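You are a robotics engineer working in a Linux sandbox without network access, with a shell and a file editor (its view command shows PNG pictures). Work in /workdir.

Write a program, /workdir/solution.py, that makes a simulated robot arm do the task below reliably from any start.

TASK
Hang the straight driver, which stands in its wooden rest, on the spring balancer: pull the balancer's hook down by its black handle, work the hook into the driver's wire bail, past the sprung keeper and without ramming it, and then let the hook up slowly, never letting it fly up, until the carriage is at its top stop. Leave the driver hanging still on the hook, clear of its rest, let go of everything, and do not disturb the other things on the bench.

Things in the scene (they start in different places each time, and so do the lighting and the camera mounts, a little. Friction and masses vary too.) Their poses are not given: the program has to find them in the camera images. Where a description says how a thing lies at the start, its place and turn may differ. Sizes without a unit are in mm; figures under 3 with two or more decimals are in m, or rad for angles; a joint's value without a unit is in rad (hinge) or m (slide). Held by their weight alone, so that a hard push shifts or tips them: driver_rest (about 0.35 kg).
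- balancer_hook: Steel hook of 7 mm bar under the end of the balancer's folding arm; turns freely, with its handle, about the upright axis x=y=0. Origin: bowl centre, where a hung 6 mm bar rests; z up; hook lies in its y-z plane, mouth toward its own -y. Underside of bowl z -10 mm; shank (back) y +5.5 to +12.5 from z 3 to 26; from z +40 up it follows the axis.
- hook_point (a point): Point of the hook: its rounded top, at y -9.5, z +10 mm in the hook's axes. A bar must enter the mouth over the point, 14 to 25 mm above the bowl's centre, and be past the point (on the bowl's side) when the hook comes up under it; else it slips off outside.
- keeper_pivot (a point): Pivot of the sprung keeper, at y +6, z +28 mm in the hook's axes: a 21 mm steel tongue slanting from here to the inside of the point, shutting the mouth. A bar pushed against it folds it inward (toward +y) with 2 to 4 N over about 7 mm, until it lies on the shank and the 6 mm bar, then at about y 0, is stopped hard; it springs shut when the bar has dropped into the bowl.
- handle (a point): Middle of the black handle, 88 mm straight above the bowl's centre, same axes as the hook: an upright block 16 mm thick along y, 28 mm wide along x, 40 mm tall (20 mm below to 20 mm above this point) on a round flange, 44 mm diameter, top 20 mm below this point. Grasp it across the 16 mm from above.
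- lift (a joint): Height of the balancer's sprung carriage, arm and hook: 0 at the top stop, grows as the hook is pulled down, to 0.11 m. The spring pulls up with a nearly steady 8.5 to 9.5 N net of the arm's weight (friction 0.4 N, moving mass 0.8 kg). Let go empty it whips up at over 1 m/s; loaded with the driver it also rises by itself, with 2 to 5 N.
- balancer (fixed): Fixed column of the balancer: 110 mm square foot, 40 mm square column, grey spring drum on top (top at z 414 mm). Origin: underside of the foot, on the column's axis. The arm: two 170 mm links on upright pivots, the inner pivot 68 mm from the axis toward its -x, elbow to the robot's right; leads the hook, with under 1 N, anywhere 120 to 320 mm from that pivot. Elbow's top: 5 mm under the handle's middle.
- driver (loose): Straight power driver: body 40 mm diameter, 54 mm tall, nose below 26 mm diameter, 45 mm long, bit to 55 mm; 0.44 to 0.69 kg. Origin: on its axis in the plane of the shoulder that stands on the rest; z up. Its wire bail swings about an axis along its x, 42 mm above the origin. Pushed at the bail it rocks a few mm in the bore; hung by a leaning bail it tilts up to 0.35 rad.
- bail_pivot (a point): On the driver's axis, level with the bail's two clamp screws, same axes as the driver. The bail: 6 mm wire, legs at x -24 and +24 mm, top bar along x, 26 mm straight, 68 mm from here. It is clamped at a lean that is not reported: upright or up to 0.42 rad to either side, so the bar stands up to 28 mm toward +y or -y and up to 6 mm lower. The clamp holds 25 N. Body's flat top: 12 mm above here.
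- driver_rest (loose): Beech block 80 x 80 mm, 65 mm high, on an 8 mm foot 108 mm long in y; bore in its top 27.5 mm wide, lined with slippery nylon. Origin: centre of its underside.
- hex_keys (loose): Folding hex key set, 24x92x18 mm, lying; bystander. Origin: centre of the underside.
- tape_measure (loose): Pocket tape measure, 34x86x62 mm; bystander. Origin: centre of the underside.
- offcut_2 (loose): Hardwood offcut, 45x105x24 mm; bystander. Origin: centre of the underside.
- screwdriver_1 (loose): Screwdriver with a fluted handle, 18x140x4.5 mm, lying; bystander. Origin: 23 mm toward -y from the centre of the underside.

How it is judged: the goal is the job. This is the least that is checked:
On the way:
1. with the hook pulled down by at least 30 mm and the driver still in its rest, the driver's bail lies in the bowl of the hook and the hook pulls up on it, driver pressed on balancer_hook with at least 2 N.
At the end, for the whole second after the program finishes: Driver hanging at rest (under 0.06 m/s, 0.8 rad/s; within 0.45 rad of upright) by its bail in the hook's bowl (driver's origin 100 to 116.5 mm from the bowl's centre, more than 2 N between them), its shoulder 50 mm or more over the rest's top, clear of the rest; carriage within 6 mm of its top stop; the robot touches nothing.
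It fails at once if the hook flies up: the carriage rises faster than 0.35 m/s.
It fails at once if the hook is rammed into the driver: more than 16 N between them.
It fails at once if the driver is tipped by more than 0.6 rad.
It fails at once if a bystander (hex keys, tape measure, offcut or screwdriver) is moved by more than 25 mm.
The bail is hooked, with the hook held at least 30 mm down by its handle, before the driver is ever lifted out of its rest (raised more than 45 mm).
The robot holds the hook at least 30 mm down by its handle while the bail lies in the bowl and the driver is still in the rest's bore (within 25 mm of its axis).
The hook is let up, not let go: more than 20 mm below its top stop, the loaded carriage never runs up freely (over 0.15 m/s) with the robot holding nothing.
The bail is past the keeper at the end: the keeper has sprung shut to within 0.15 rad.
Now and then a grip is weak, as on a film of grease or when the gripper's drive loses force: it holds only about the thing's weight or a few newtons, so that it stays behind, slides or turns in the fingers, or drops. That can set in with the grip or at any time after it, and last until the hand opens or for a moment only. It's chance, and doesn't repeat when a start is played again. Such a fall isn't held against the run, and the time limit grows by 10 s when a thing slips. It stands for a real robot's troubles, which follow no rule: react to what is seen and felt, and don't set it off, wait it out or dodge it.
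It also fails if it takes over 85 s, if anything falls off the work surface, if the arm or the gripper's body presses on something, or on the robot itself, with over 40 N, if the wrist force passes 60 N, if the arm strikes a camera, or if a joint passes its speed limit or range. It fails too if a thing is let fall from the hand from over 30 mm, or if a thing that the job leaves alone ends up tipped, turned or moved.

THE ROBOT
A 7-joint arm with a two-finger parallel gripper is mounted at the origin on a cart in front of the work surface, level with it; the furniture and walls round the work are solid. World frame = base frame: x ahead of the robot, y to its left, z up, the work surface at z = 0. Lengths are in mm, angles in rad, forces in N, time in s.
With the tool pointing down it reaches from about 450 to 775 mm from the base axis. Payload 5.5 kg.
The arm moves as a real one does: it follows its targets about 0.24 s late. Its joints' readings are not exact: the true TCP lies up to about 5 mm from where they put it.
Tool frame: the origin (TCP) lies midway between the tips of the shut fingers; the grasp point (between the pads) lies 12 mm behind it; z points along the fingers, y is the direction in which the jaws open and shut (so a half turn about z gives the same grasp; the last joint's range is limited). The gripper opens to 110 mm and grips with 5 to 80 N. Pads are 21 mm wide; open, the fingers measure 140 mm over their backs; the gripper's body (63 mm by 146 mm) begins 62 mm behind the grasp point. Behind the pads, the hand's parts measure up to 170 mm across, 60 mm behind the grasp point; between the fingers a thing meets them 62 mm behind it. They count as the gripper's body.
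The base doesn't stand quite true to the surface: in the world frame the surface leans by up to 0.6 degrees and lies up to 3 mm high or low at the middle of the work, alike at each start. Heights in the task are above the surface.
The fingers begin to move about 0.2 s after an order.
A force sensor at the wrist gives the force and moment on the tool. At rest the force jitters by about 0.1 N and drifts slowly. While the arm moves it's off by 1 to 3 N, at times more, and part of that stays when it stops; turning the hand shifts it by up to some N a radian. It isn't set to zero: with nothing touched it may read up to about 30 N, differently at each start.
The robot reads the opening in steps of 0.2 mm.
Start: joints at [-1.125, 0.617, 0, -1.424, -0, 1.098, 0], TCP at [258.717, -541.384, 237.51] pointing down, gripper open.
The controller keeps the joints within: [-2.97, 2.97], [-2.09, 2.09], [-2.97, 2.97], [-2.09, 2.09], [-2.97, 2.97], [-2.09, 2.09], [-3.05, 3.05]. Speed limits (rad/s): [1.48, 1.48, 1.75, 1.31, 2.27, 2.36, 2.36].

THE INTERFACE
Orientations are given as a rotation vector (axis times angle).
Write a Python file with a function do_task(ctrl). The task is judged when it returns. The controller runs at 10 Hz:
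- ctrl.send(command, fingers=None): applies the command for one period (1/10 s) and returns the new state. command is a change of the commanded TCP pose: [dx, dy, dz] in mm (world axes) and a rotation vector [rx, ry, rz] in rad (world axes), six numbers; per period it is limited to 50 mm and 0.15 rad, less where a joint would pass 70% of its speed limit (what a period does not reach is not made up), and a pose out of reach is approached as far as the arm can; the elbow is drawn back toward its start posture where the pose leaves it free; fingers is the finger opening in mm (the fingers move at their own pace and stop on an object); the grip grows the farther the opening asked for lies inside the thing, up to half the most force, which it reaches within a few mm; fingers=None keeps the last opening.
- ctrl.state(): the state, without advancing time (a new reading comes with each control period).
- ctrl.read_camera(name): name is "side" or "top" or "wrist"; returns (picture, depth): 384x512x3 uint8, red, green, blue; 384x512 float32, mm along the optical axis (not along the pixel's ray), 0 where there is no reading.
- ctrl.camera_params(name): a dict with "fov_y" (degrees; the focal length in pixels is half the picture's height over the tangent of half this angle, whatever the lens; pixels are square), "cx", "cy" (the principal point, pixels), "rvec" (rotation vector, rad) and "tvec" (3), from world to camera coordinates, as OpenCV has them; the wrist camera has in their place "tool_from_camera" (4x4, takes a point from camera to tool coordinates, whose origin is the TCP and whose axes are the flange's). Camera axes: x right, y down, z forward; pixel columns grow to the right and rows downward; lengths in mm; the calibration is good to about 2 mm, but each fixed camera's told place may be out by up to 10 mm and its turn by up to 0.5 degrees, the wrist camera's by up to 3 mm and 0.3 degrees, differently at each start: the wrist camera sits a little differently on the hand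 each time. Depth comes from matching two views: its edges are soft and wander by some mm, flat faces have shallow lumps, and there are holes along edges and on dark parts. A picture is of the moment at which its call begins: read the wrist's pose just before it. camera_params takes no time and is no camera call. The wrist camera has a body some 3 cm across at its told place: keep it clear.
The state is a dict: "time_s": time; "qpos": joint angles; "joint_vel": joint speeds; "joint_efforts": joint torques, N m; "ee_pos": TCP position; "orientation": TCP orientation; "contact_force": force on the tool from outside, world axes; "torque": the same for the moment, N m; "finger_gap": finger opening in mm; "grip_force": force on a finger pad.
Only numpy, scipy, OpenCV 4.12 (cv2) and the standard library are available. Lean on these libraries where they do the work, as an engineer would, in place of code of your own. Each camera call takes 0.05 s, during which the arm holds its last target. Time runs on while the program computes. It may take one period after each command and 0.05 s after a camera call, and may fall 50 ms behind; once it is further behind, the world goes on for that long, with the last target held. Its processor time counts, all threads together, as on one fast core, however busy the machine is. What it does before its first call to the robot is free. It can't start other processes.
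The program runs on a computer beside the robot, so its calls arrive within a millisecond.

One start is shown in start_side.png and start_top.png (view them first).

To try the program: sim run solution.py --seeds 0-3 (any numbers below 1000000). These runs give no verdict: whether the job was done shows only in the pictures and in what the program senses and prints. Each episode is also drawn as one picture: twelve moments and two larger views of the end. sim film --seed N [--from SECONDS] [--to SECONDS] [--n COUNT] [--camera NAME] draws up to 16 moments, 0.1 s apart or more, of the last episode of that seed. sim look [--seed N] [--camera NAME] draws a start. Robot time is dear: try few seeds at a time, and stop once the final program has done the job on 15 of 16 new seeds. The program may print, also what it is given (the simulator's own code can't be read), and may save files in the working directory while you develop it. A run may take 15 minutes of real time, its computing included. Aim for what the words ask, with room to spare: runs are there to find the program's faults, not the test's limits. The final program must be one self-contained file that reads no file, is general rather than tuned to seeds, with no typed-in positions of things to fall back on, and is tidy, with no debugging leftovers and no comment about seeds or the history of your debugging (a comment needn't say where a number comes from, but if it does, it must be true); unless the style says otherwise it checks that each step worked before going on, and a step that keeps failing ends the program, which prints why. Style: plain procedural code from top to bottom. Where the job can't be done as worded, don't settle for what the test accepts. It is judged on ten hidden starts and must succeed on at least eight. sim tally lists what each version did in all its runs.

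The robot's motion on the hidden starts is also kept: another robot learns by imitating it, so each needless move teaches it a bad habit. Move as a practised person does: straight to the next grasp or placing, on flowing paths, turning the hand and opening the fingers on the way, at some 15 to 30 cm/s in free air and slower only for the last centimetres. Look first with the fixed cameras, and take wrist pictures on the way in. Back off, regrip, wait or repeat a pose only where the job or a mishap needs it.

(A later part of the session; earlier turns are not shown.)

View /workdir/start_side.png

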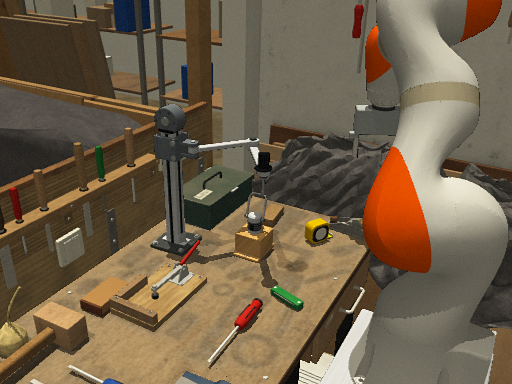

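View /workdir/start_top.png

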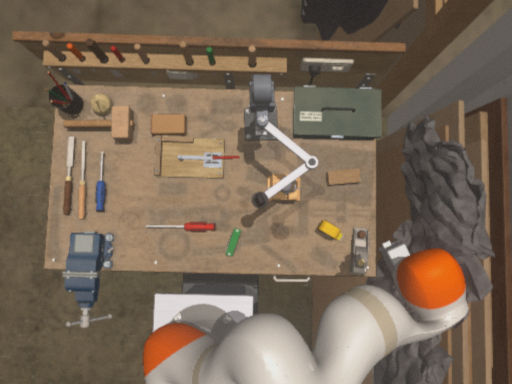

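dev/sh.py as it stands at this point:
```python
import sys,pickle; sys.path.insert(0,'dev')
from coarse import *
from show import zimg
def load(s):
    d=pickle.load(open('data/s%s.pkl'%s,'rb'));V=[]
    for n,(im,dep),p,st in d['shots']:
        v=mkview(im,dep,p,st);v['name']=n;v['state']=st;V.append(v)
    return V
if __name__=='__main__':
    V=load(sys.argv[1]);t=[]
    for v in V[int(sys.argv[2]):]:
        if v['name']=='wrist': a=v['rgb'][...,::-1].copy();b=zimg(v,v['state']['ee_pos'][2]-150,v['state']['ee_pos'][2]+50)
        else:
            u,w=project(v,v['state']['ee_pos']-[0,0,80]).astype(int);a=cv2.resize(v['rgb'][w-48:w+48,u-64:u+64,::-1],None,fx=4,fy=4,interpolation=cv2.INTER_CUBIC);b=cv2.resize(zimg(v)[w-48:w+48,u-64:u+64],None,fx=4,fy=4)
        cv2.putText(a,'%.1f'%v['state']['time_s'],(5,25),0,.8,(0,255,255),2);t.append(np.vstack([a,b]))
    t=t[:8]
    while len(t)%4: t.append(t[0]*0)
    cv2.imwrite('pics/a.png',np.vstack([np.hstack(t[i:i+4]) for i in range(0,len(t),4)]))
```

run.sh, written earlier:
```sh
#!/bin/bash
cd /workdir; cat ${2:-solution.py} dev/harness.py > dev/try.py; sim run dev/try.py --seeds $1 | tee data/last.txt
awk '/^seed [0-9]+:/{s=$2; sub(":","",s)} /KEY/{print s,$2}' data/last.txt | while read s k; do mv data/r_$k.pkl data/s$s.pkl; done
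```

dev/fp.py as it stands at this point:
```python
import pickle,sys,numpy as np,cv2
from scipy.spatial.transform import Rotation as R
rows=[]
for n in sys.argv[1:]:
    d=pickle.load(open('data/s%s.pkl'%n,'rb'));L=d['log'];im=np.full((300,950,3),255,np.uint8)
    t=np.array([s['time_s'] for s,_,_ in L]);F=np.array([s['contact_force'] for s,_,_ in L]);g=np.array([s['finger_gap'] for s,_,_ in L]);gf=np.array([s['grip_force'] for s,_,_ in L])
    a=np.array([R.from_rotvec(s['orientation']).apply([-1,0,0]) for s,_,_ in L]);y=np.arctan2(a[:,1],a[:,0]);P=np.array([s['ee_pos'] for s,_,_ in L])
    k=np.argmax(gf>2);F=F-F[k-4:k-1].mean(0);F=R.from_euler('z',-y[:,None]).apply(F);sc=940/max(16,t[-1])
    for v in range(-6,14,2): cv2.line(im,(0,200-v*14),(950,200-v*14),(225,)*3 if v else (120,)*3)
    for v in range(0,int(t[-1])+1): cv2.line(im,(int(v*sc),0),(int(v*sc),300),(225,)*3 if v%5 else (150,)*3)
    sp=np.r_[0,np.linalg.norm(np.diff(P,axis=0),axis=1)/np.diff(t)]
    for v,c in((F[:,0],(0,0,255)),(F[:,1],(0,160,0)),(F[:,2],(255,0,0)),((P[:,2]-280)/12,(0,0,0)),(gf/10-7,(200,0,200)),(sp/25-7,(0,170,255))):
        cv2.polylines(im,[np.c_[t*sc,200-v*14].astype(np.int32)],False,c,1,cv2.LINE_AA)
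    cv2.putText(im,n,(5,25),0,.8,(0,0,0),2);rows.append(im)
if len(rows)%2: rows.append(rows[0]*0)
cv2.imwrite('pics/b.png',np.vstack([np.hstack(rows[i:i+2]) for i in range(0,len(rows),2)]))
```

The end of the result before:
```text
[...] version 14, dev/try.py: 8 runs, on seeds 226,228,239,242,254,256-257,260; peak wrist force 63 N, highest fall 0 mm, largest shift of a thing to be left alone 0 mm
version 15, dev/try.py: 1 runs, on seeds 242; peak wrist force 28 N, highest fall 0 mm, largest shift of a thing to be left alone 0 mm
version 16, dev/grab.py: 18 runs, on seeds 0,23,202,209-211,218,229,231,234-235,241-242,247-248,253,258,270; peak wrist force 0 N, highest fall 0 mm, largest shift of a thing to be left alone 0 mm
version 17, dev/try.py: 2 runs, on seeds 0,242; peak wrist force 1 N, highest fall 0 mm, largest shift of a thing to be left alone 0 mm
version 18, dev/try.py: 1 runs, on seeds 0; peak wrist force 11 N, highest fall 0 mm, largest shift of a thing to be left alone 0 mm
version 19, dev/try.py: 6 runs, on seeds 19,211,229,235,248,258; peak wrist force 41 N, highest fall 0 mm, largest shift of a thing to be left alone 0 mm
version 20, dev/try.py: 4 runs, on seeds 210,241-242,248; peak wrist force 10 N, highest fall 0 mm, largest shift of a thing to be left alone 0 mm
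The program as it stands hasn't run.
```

```bash
cd /workdir && cat -n solution.py | sed -n 694,800p; awk 'length>120' solution.py; python3 -m pyflakes solution.py 2>&1 | head; cat dev/run.sh; cat dev/end.py; cat dev/rest.py
```

```text
   694	
   695	def let_go(arm, job):
   696	    """Let the hook up, open the fingers so that the flange follows their tips to the top stop, and lift clear."""
   697	    top = np.r_[arm.pos[:2], job.flange[2] - job.held[2]]
   698	    to_go = top[2] - 11 - arm.pos[2]
   699	    if to_go > 1:
   700	        glide(arm, top - 11 * UP, np.clip(1.5 * to_go, 12, 50), end_vel=14 * UP)
   701	    last_state = arm.state
   702	    if arm.pos[2] < top[2] + 5:
   703	        glide(arm, top + 7 * UP, 18, end_vel=25 * UP, fingers=24)
   704	    glide(arm, top + 70 * UP, 90, fingers=40)
   705	    job.flange = np.r_[top[:2], job.flange[2]]
   706	    return last_state
   707	
   708	
   709	def check_hanging(arm, job):
   710	    """See that the driver's body hangs still under the hook, and that the hook is back at its top stop."""
   711	    top_height = job.flange[2]
   712	    body = job.flange - (BOWL_DROP + BAIL_LENGTH + 10) * UP
   713	    places = []
   714	    while len(places) < 3 or np.ptp(places[-3:], axis=0).max() > 5:
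   715	        if len(places) > 100:
   716	            raise StepFailed("the driver keeps swinging")
   717	        hold(arm, 1)
   718	        points = take_cloud(arm.ctrl, "side")[0]
   719	        points = points[abs(points[:, 2] - body[2]) < 25]
   720	        points = points[radius(points, body) < 50]
   721	        if len(points) < 60:
   722	            raise StepFailed("the driver is not seen under the hook")
   723	        places.append(np.median(points[:, :2], axis=0))
   724	    if not look_at_handle(arm, job) or job.flange[2] < top_height - 7:
   725	        raise StepFailed("the hook is not seen at its top stop")
   726	
   727	
   728	def do_task(ctrl):
   729	    try:
   730	        flange, driver, bench_map = survey(ctrl)
   731	        joints, column_yaw = fit_balancer(bench_map, flange)
   732	        camera_place = np.asarray(ctrl.camera_params("wrist")["tool_from_camera"])[:3, 3] * [-1, 1, -1]
   733	        job = SimpleNamespace(map=bench_map, map_is_aligned=False, joints=joints, column_yaw=column_yaw,
   734	                              camera_place=camera_place, flange=flange, handle_yaw=0.0, held=np.zeros(3), side=1,
   735	                              driver=driver, driver_views=[], bail=None, empty_pull=0.0)
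   736	        arm = start_arm(ctrl)
   737	        if reach_margin(job, SimpleNamespace(bar=driver, yaw=0.0, lean=0.0)) > 35:
   738	            sweep_over_driver(arm, job)
   739	        else:
   740	            make_reachable(arm, job, least_margin=REACH_DOUBT)
   741	        reach_handle(arm, job)
   742	        hook_bail(arm, job)
   743	        lift_out(arm, job)
   744	        if load(job, let_go(arm, job)) < LEAST_LOAD:
   745	            raise StepFailed("the driver came off the hook")
   746	        check_hanging(arm, job)
   747	        print("The driver hangs on the balancer.")
   748	    except StepFailed as reason:
   749	        print("Stopped:", reason)
#!/bin/bash
cd /workdir; cat ${2:-solution.py} dev/harness.py > dev/try.py; sim run dev/try.py --seeds $1 | tee data/last.txt
awk '/^seed [0-9]+:/{s=$2; sub(":","",s)} /KEY/{print s,$2}' data/last.txt | while read s k; do mv data/r_$k.pkl data/s$s.pkl; done
import sys; sys.path.insert(0,'dev')
from sh import *
t=[]
for s in sys.argv[1:]:
    V=[v for v in load(s) if v['name']=='side'];v=V[-1]
    u,w=project(v,np.r_[v['state']['ee_pos'][:2],170]).astype(int)
    for x in (V[0],v):
        a=cv2.resize(np.pad(x['rgb'],((80,80),(80,80),(0,0)))[w:w+160,u+40:u+120,::-1],None,fx=3,fy=3,interpolation=cv2.INTER_CUBIC);cv2.putText(a,s,(5,25),0,.8,(0,255,255),2);t.append(a)
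n=min(8,len(t))
while len(t)%n: t.append(t[0]*0)
cv2.imwrite('pics/a.png',np.vstack([np.hstack(t[i:i+n]) for i in range(0,len(t),n)]))
import sys,pickle; sys.path.insert(0,'dev')
from sh import *
for n in sys.argv[1:]:
    V=[v for v in load(n) if v['name']=='side'];v=V[-1];o=[]
    c=v['state']['ee_pos'][:2];P=cloud(V[0])[0];P=P[(np.linalg.norm(P[:,:2]-c,axis=1)<70)&(P[:,2]>85)&(P[:,2]<125)];c=np.median(P[:,:2],0)
    for x in (V[0],v):
        P=cloud(x)[0];z0=np.median(P[(np.linalg.norm(P[:,:2]-c,axis=1)<150)&(abs(P[:,2])<20),2]);P=P[(np.linalg.norm(P[:,:2]-c,axis=1)<65)&(P[:,2]>z0+18)&(P[:,2]<z0+52)];o.append(P.mean(0))
    L=pickle.load(open('data/s%s.pkl'%n,'rb'))['log'];gf=np.array([s['grip_force'] for s,_,_ in L]);g=np.array([s['finger_gap'] for s,_,_ in L]);k=np.array([f==8 for _,_,f in L]);
    on=np.nonzero(gf>15)[0];z=np.array([s['ee_pos'][2] for s,_,_ in L]);F=np.array([s['contact_force'][2] for s,_,_ in L]);i=z.argmin()
    i=on[0]+z[on[0]:on[-1]].argmin();e=F[i-3:i].mean();j=i+np.argmax((e-F[i:]>4)&(z[i:]>z[i]+10))
    print(n,'rest moved',(o[1]-o[0])[:2].round(1),'grip min %.1f gap max %.1f'%(gf[on[0]:on[-1]].min(),g[on[0]:on[-1]].max()),'entry depth %.1f..%.1f'%(z[j-1]-z[i],z[j]-z[i]),'load max %.1f end %.1f'%((e-F[j:on[-1]]).max(),(e-F[on[-1]-3:on[-1]]).mean()),'side pics',len(V)-1)
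```

```bash
cd /workdir && md5sum solution.py && sim run solution.py --seeds 300-303
```

```text
09d80519228505d4f6631d532ad4bea3  solution.py
seed 300: ran (16.4 s)
  peaks (forces smoothed over 0.04 s; joint_speed as a share of its limit): {'wrist_N': 9.72, 'joint_speed': 0.24}
  printed:
    The driver hangs on the balancer.
seed 301: ran (15.8 s)
  peaks (forces smoothed over 0.04 s; joint_speed as a share of its limit): {'wrist_N': 10.41, 'joint_speed': 0.25}
  printed:
    The driver hangs on the balancer.
seed 302: ran (15.7 s)
  peaks (forces smoothed over 0.04 s; joint_speed as a share of its limit): {'wrist_N': 11.6, 'joint_speed': 0.24}
  printed:
    The driver hangs on the balancer.
seed 303: ran (14.8 s)
  peaks (forces smoothed over 0.04 s; joint_speed as a share of its limit): {'wrist_N': 10.04, 'joint_speed': 0.3}
  printed:
    The driver hangs on the balancer.
seed 300 drawn, picture: /workdir/pics/film_92_300.png
seed 301 drawn, picture: /workdir/pics/film_92_301.png
seed 302 drawn, picture: /workdir/pics/film_92_302.png
seed 303 drawn, picture: /workdir/pics/film_92_303.png
4 run
```

View /workdir/pics/film_92_300.png

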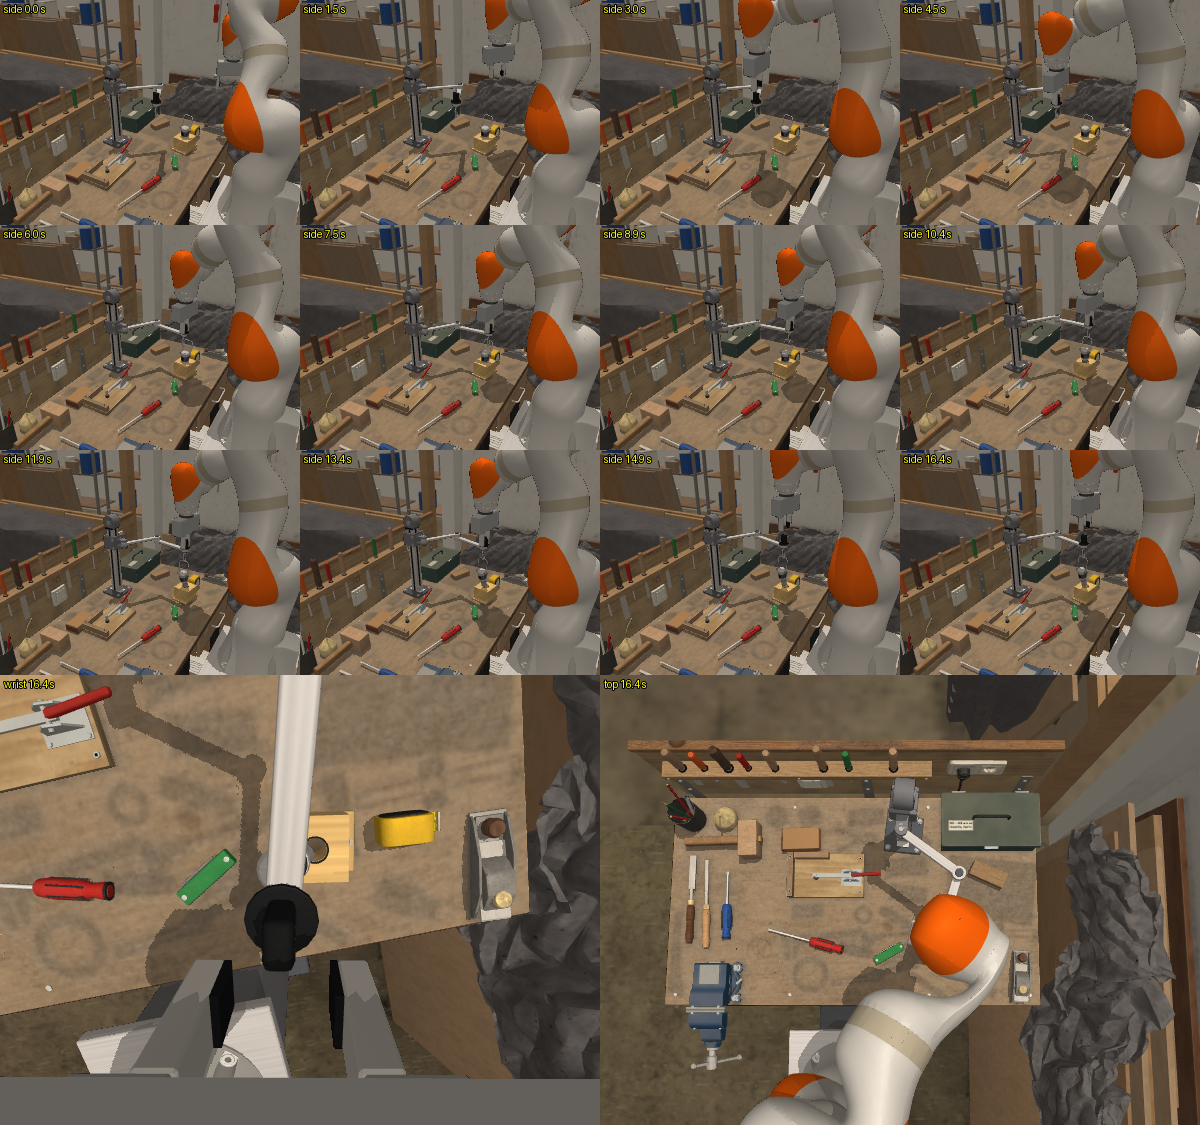

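```bash
cd /workdir && sim run solution.py --seeds 304-307 && sim run solution.py --seeds 308-311
```

```text
seed 304: ran (16.7 s)
  peaks (forces smoothed over 0.04 s; joint_speed as a share of its limit): {'wrist_N': 9.57, 'joint_speed': 0.29}
  printed:
    The driver hangs on the balancer.
seed 305: ran (17.0 s)
  peaks (forces smoothed over 0.04 s; joint_speed as a share of its limit): {'wrist_N': 10.58, 'joint_speed': 0.41}
  printed:
    The driver hangs on the balancer.
seed 306: ran (24.0 s)
  peaks (forces smoothed over 0.04 s; joint_speed as a share of its limit): {'wrist_N': 10.68, 'joint_speed': 0.37}
  printed:
    The bail is beyond the hook's reach; sliding the rest by 20 mm.
    The driver hangs on the balancer.
seed 307: ran (15.8 s)
  peaks (forces smoothed over 0.04 s; joint_speed as a share of its limit): {'wrist_N': 9.87, 'joint_speed': 0.28}
  printed:
    The driver hangs on the balancer.
seed 304 drawn, picture: /workdir/pics/film_96_304.png
seed 305 drawn, picture: /workdir/pics/film_96_305.png
seed 306 drawn, picture: /workdir/pics/film_96_306.png
seed 307 drawn, picture: /workdir/pics/film_96_307.png
4 run
seed 308: ran (15.45 s)
  peaks (forces smoothed over 0.04 s; joint_speed as a share of its limit): {'wrist_N': 10.16, 'joint_speed': 0.38}
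  printed:
    The driver hangs on the balancer.
seed 309: ran (15.4 s)
  peaks (forces smoothed over 0.04 s; joint_speed as a share of its limit): {'wrist_N': 10.48, 'joint_speed': 0.25}
  printed:
    The driver hangs on the balancer.
seed 310: ran (16.3 s)
  peaks (forces smoothed over 0.04 s; joint_speed as a share of its limit): {'wrist_N': 9.92, 'joint_speed': 0.3}
  printed:
    The driver hangs on the balancer.
seed 311: ran (16.4 s)
  peaks (forces smoothed over 0.04 s; joint_speed as a share of its limit): {'wrist_N': 10.07, 'joint_speed': 0.24}
  printed:
    The driver hangs on the balancer.
seed 308 drawn, picture: /workdir/pics/film_100_308.png
seed 309 drawn, picture: /workdir/pics/film_100_309.png
seed 310 drawn, picture: /workdir/pics/film_100_310.png
seed 311 drawn, picture: /workdir/pics/film_100_311.png
4 run
```

```bash
cd /workdir && sim run solution.py --seeds 312-315; sim tally | tail -3
```

```text
seed 312: ran (24.9 s)
  peaks (forces smoothed over 0.04 s; joint_speed as a share of its limit): {'wrist_N': 10.21, 'joint_speed': 0.43}
  printed:
    The bail is beyond the hook's reach; sliding the rest by 50 mm.
    The driver hangs on the balancer.
seed 313: ran (15.2 s)
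  peaks (forces smoothed over 0.04 s; joint_speed as a share of its limit): {'wrist_N': 9.63, 'joint_speed': 0.5}
  printed:
    The driver hangs on the balancer.
seed 314: ran (16.9 s)
  peaks (forces smoothed over 0.04 s; joint_speed as a share of its limit): {'wrist_N': 9.55, 'joint_speed': 0.4}
  printed:
    The driver hangs on the balancer.
seed 315: ran (15.8 s)
  peaks (forces smoothed over 0.04 s; joint_speed as a share of its limit): {'wrist_N': 11.09, 'joint_speed': 0.37}
  printed:
    The driver hangs on the balancer.
seed 312 drawn, picture: /workdir/pics/film_104_312.png
seed 313 drawn, picture: /workdir/pics/film_104_313.png
seed 314 drawn, picture: /workdir/pics/film_104_314.png
seed 315 drawn, picture: /workdir/pics/film_104_315.png
4 run
version 19, dev/try.py: 6 runs, on seeds 19,211,229,235,248,258; peak wrist force 41 N, highest fall 0 mm, largest shift of a thing to be left alone 0 mm
version 20, dev/try.py: 4 runs, on seeds 210,241-242,248; peak wrist force 10 N, highest fall 0 mm, largest shift of a thing to be left alone 0 mm
version 21, solution.py as it stands: 16 runs, on seeds 300-315; peak wrist force 12 N, highest fall 0 mm, largest shift of a thing to be left alone 0 mm
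```

```bash
cd /workdir && sim film --seed 312 --from 24.8 --to 24.9 --n 1 --camera side; python3 -c "
import cv2,glob,os
f=max(glob.glob('pics/*.png'),key=os.path.getmtime);print(f,cv2.imread(f).shape)"
```

View /workdir/pics/film_104_312.png

```text
picture: /workdir/pics/part_4_312.png
pics/part_4_312.png (450, 1200, 3)
```

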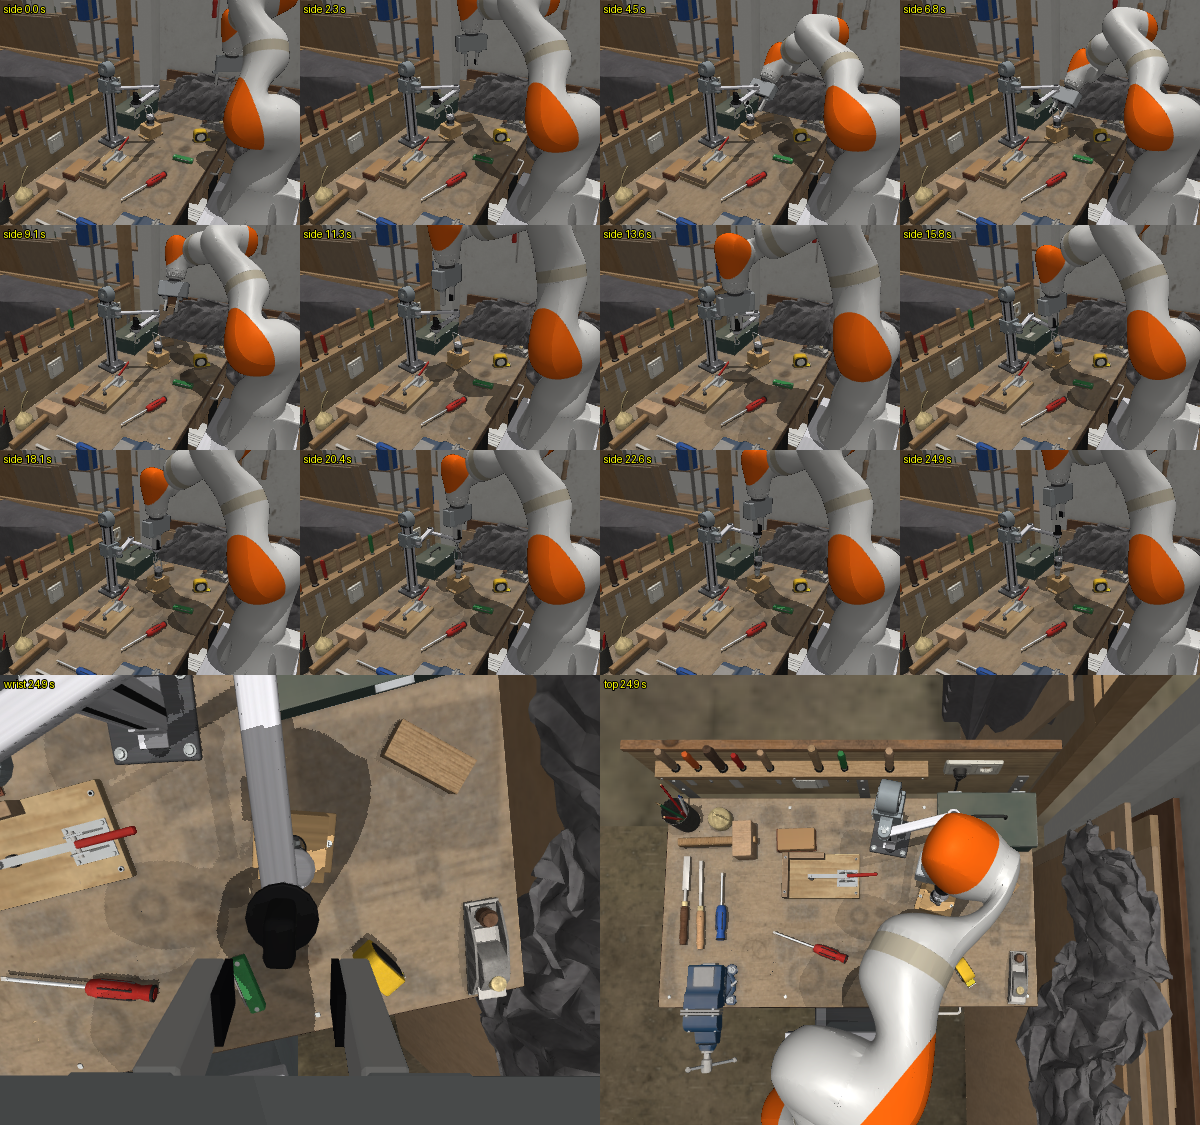

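```bash
cd /workdir && for p in 300:16.4 301:15.8 302:15.7 303:14.8 304:16.7 305:17.0 306:24.0 307:15.8 308:15.4 309:15.4 310:16.3 311:16.4 312:24.9 313:15.2 314:16.9 315:15.8; do s=${p%:*}; t=${p#*:}; sim film --seed $s --from $(python3 -c "print(round($t-0.1,1))") --to $t --n 1 --camera side; done > data/ends.txt; python3 - <<'E'
import cv2,numpy as np
T=[]
for l in open('data/ends.txt'):
    if 'picture' not in l: print(l); continue
    f=l.split()[-1];a=cv2.imread(f)[:450,:600]
    c=cv2.resize(a[120:320,270:420],None,fx=2,fy=2,interpolation=cv2.INTER_CUBIC)
    c=np.clip(c*1.35,0,255).astype(np.uint8)
    cv2.putText(c,f[-7:-4],(5,25),0,.8,(0,255,255),2);T.append(c)
cv2.imwrite('pics/a.png',np.vstack([np.hstack(T[i:i+4]) for i in (0,4)]))
cv2.imwrite('pics/b.png',np.vstack([np.hstack(T[i:i+4]) for i in (8,12)]))
E
```

View /workdir/pics/a.png

View /workdir/pics/b.png

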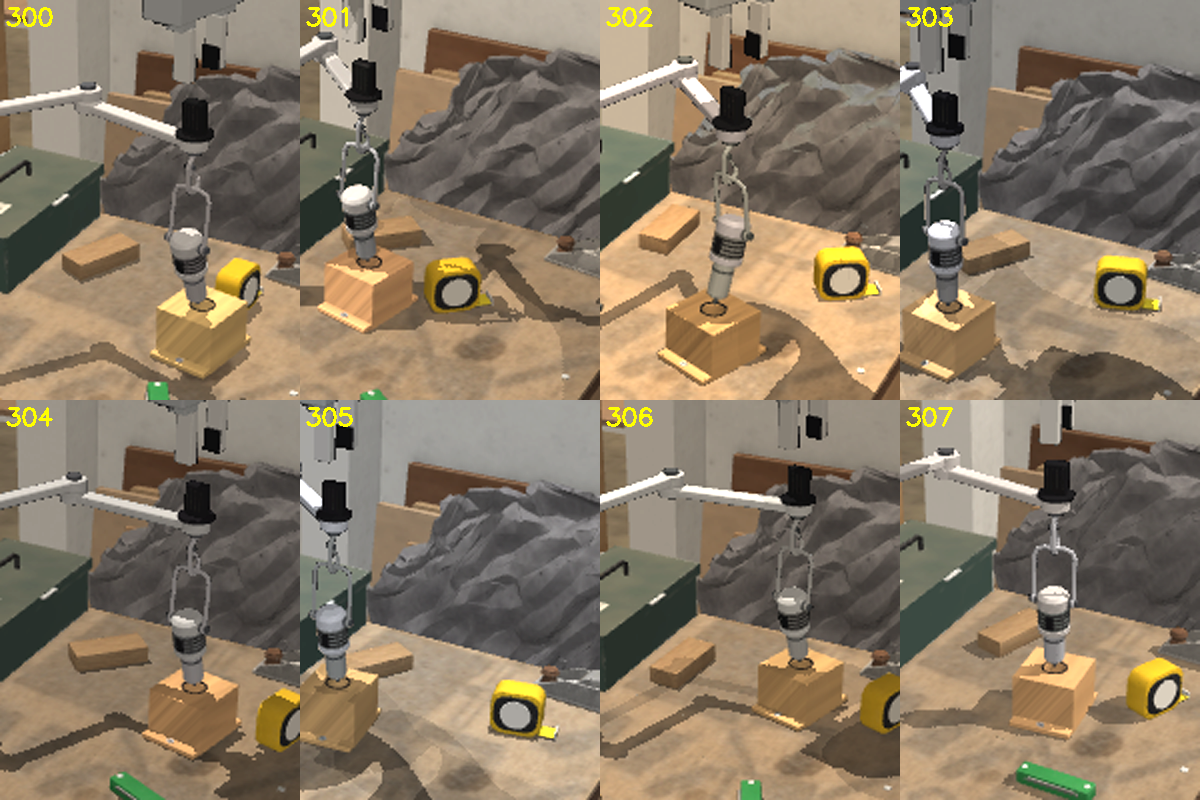

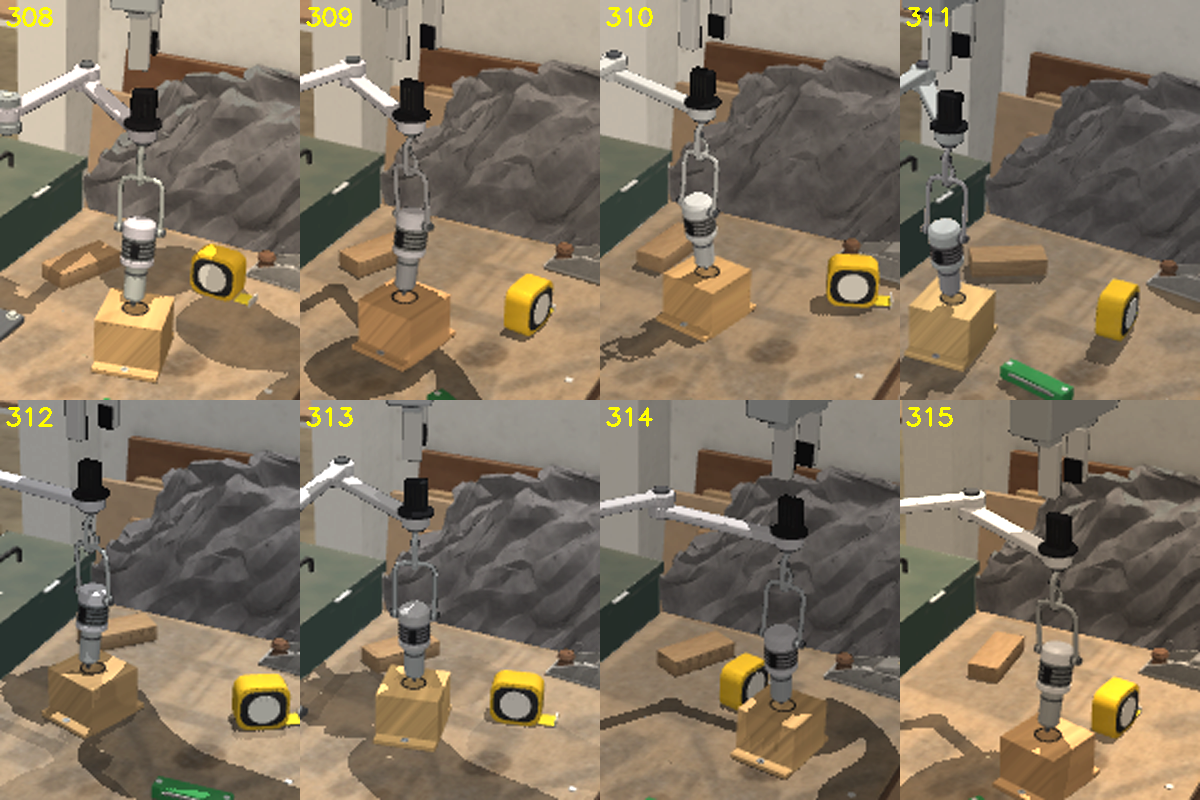

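```bash
cd /workdir && python3 - <<'E'
import sys; sys.path.insert(0,'dev')
from sh import *
import pickle
for n in '100 101 102 103 104 210 241 242 248 226 239 254'.split():
    try: L=pickle.load(open('data/s%s.pkl'%n,'rb'))['log']
    except Exception as e: print(n,e); continue
    z=np.array([s['ee_pos'][2] for s,_,_ in L]);gf=np.array([s['grip_force'] for s,_,_ in L]);g=np.array([s['finger_gap'] for s,_,_ in L])
    on=np.nonzero((gf>15)&(g<20))[0]
    if len(on)<20: continue
    low=z[on[0]:on[-1]].min(); top=z[-1]-70
    print(n,'lift from seat to top ~%.0f mm'%(top-(low+18.5)),'max rise speed %.0f mm/s'%(np.diff(z[on[0]:on[-1]+5]).max()*10))
E
md5sum solution.py; rm -rf __pycache__
```

```text
100 lift from seat to top ~64 mm max rise speed 29 mm/s
101 lift from seat to top ~61 mm max rise speed 43 mm/s
102 lift from seat to top ~65 mm max rise speed 28 mm/s
103 lift from seat to top ~61 mm max rise speed 50 mm/s
104 lift from seat to top ~61 mm max rise speed 110 mm/s
210 lift from seat to top ~62 mm max rise speed 43 mm/s
241 lift from seat to top ~62 mm max rise speed 43 mm/s
242 lift from seat to top ~63 mm max rise speed 38 mm/s
248 lift from seat to top ~61 mm max rise speed 43 mm/s
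226 lift from seat to top ~59 mm max rise speed 46 mm/s
239 lift from seat to top ~60 mm max rise speed 43 mm/s
254 lift from seat to top ~63 mm max rise speed 29 mm/s
09d80519228505d4f6631d532ad4bea3  solution.py
```

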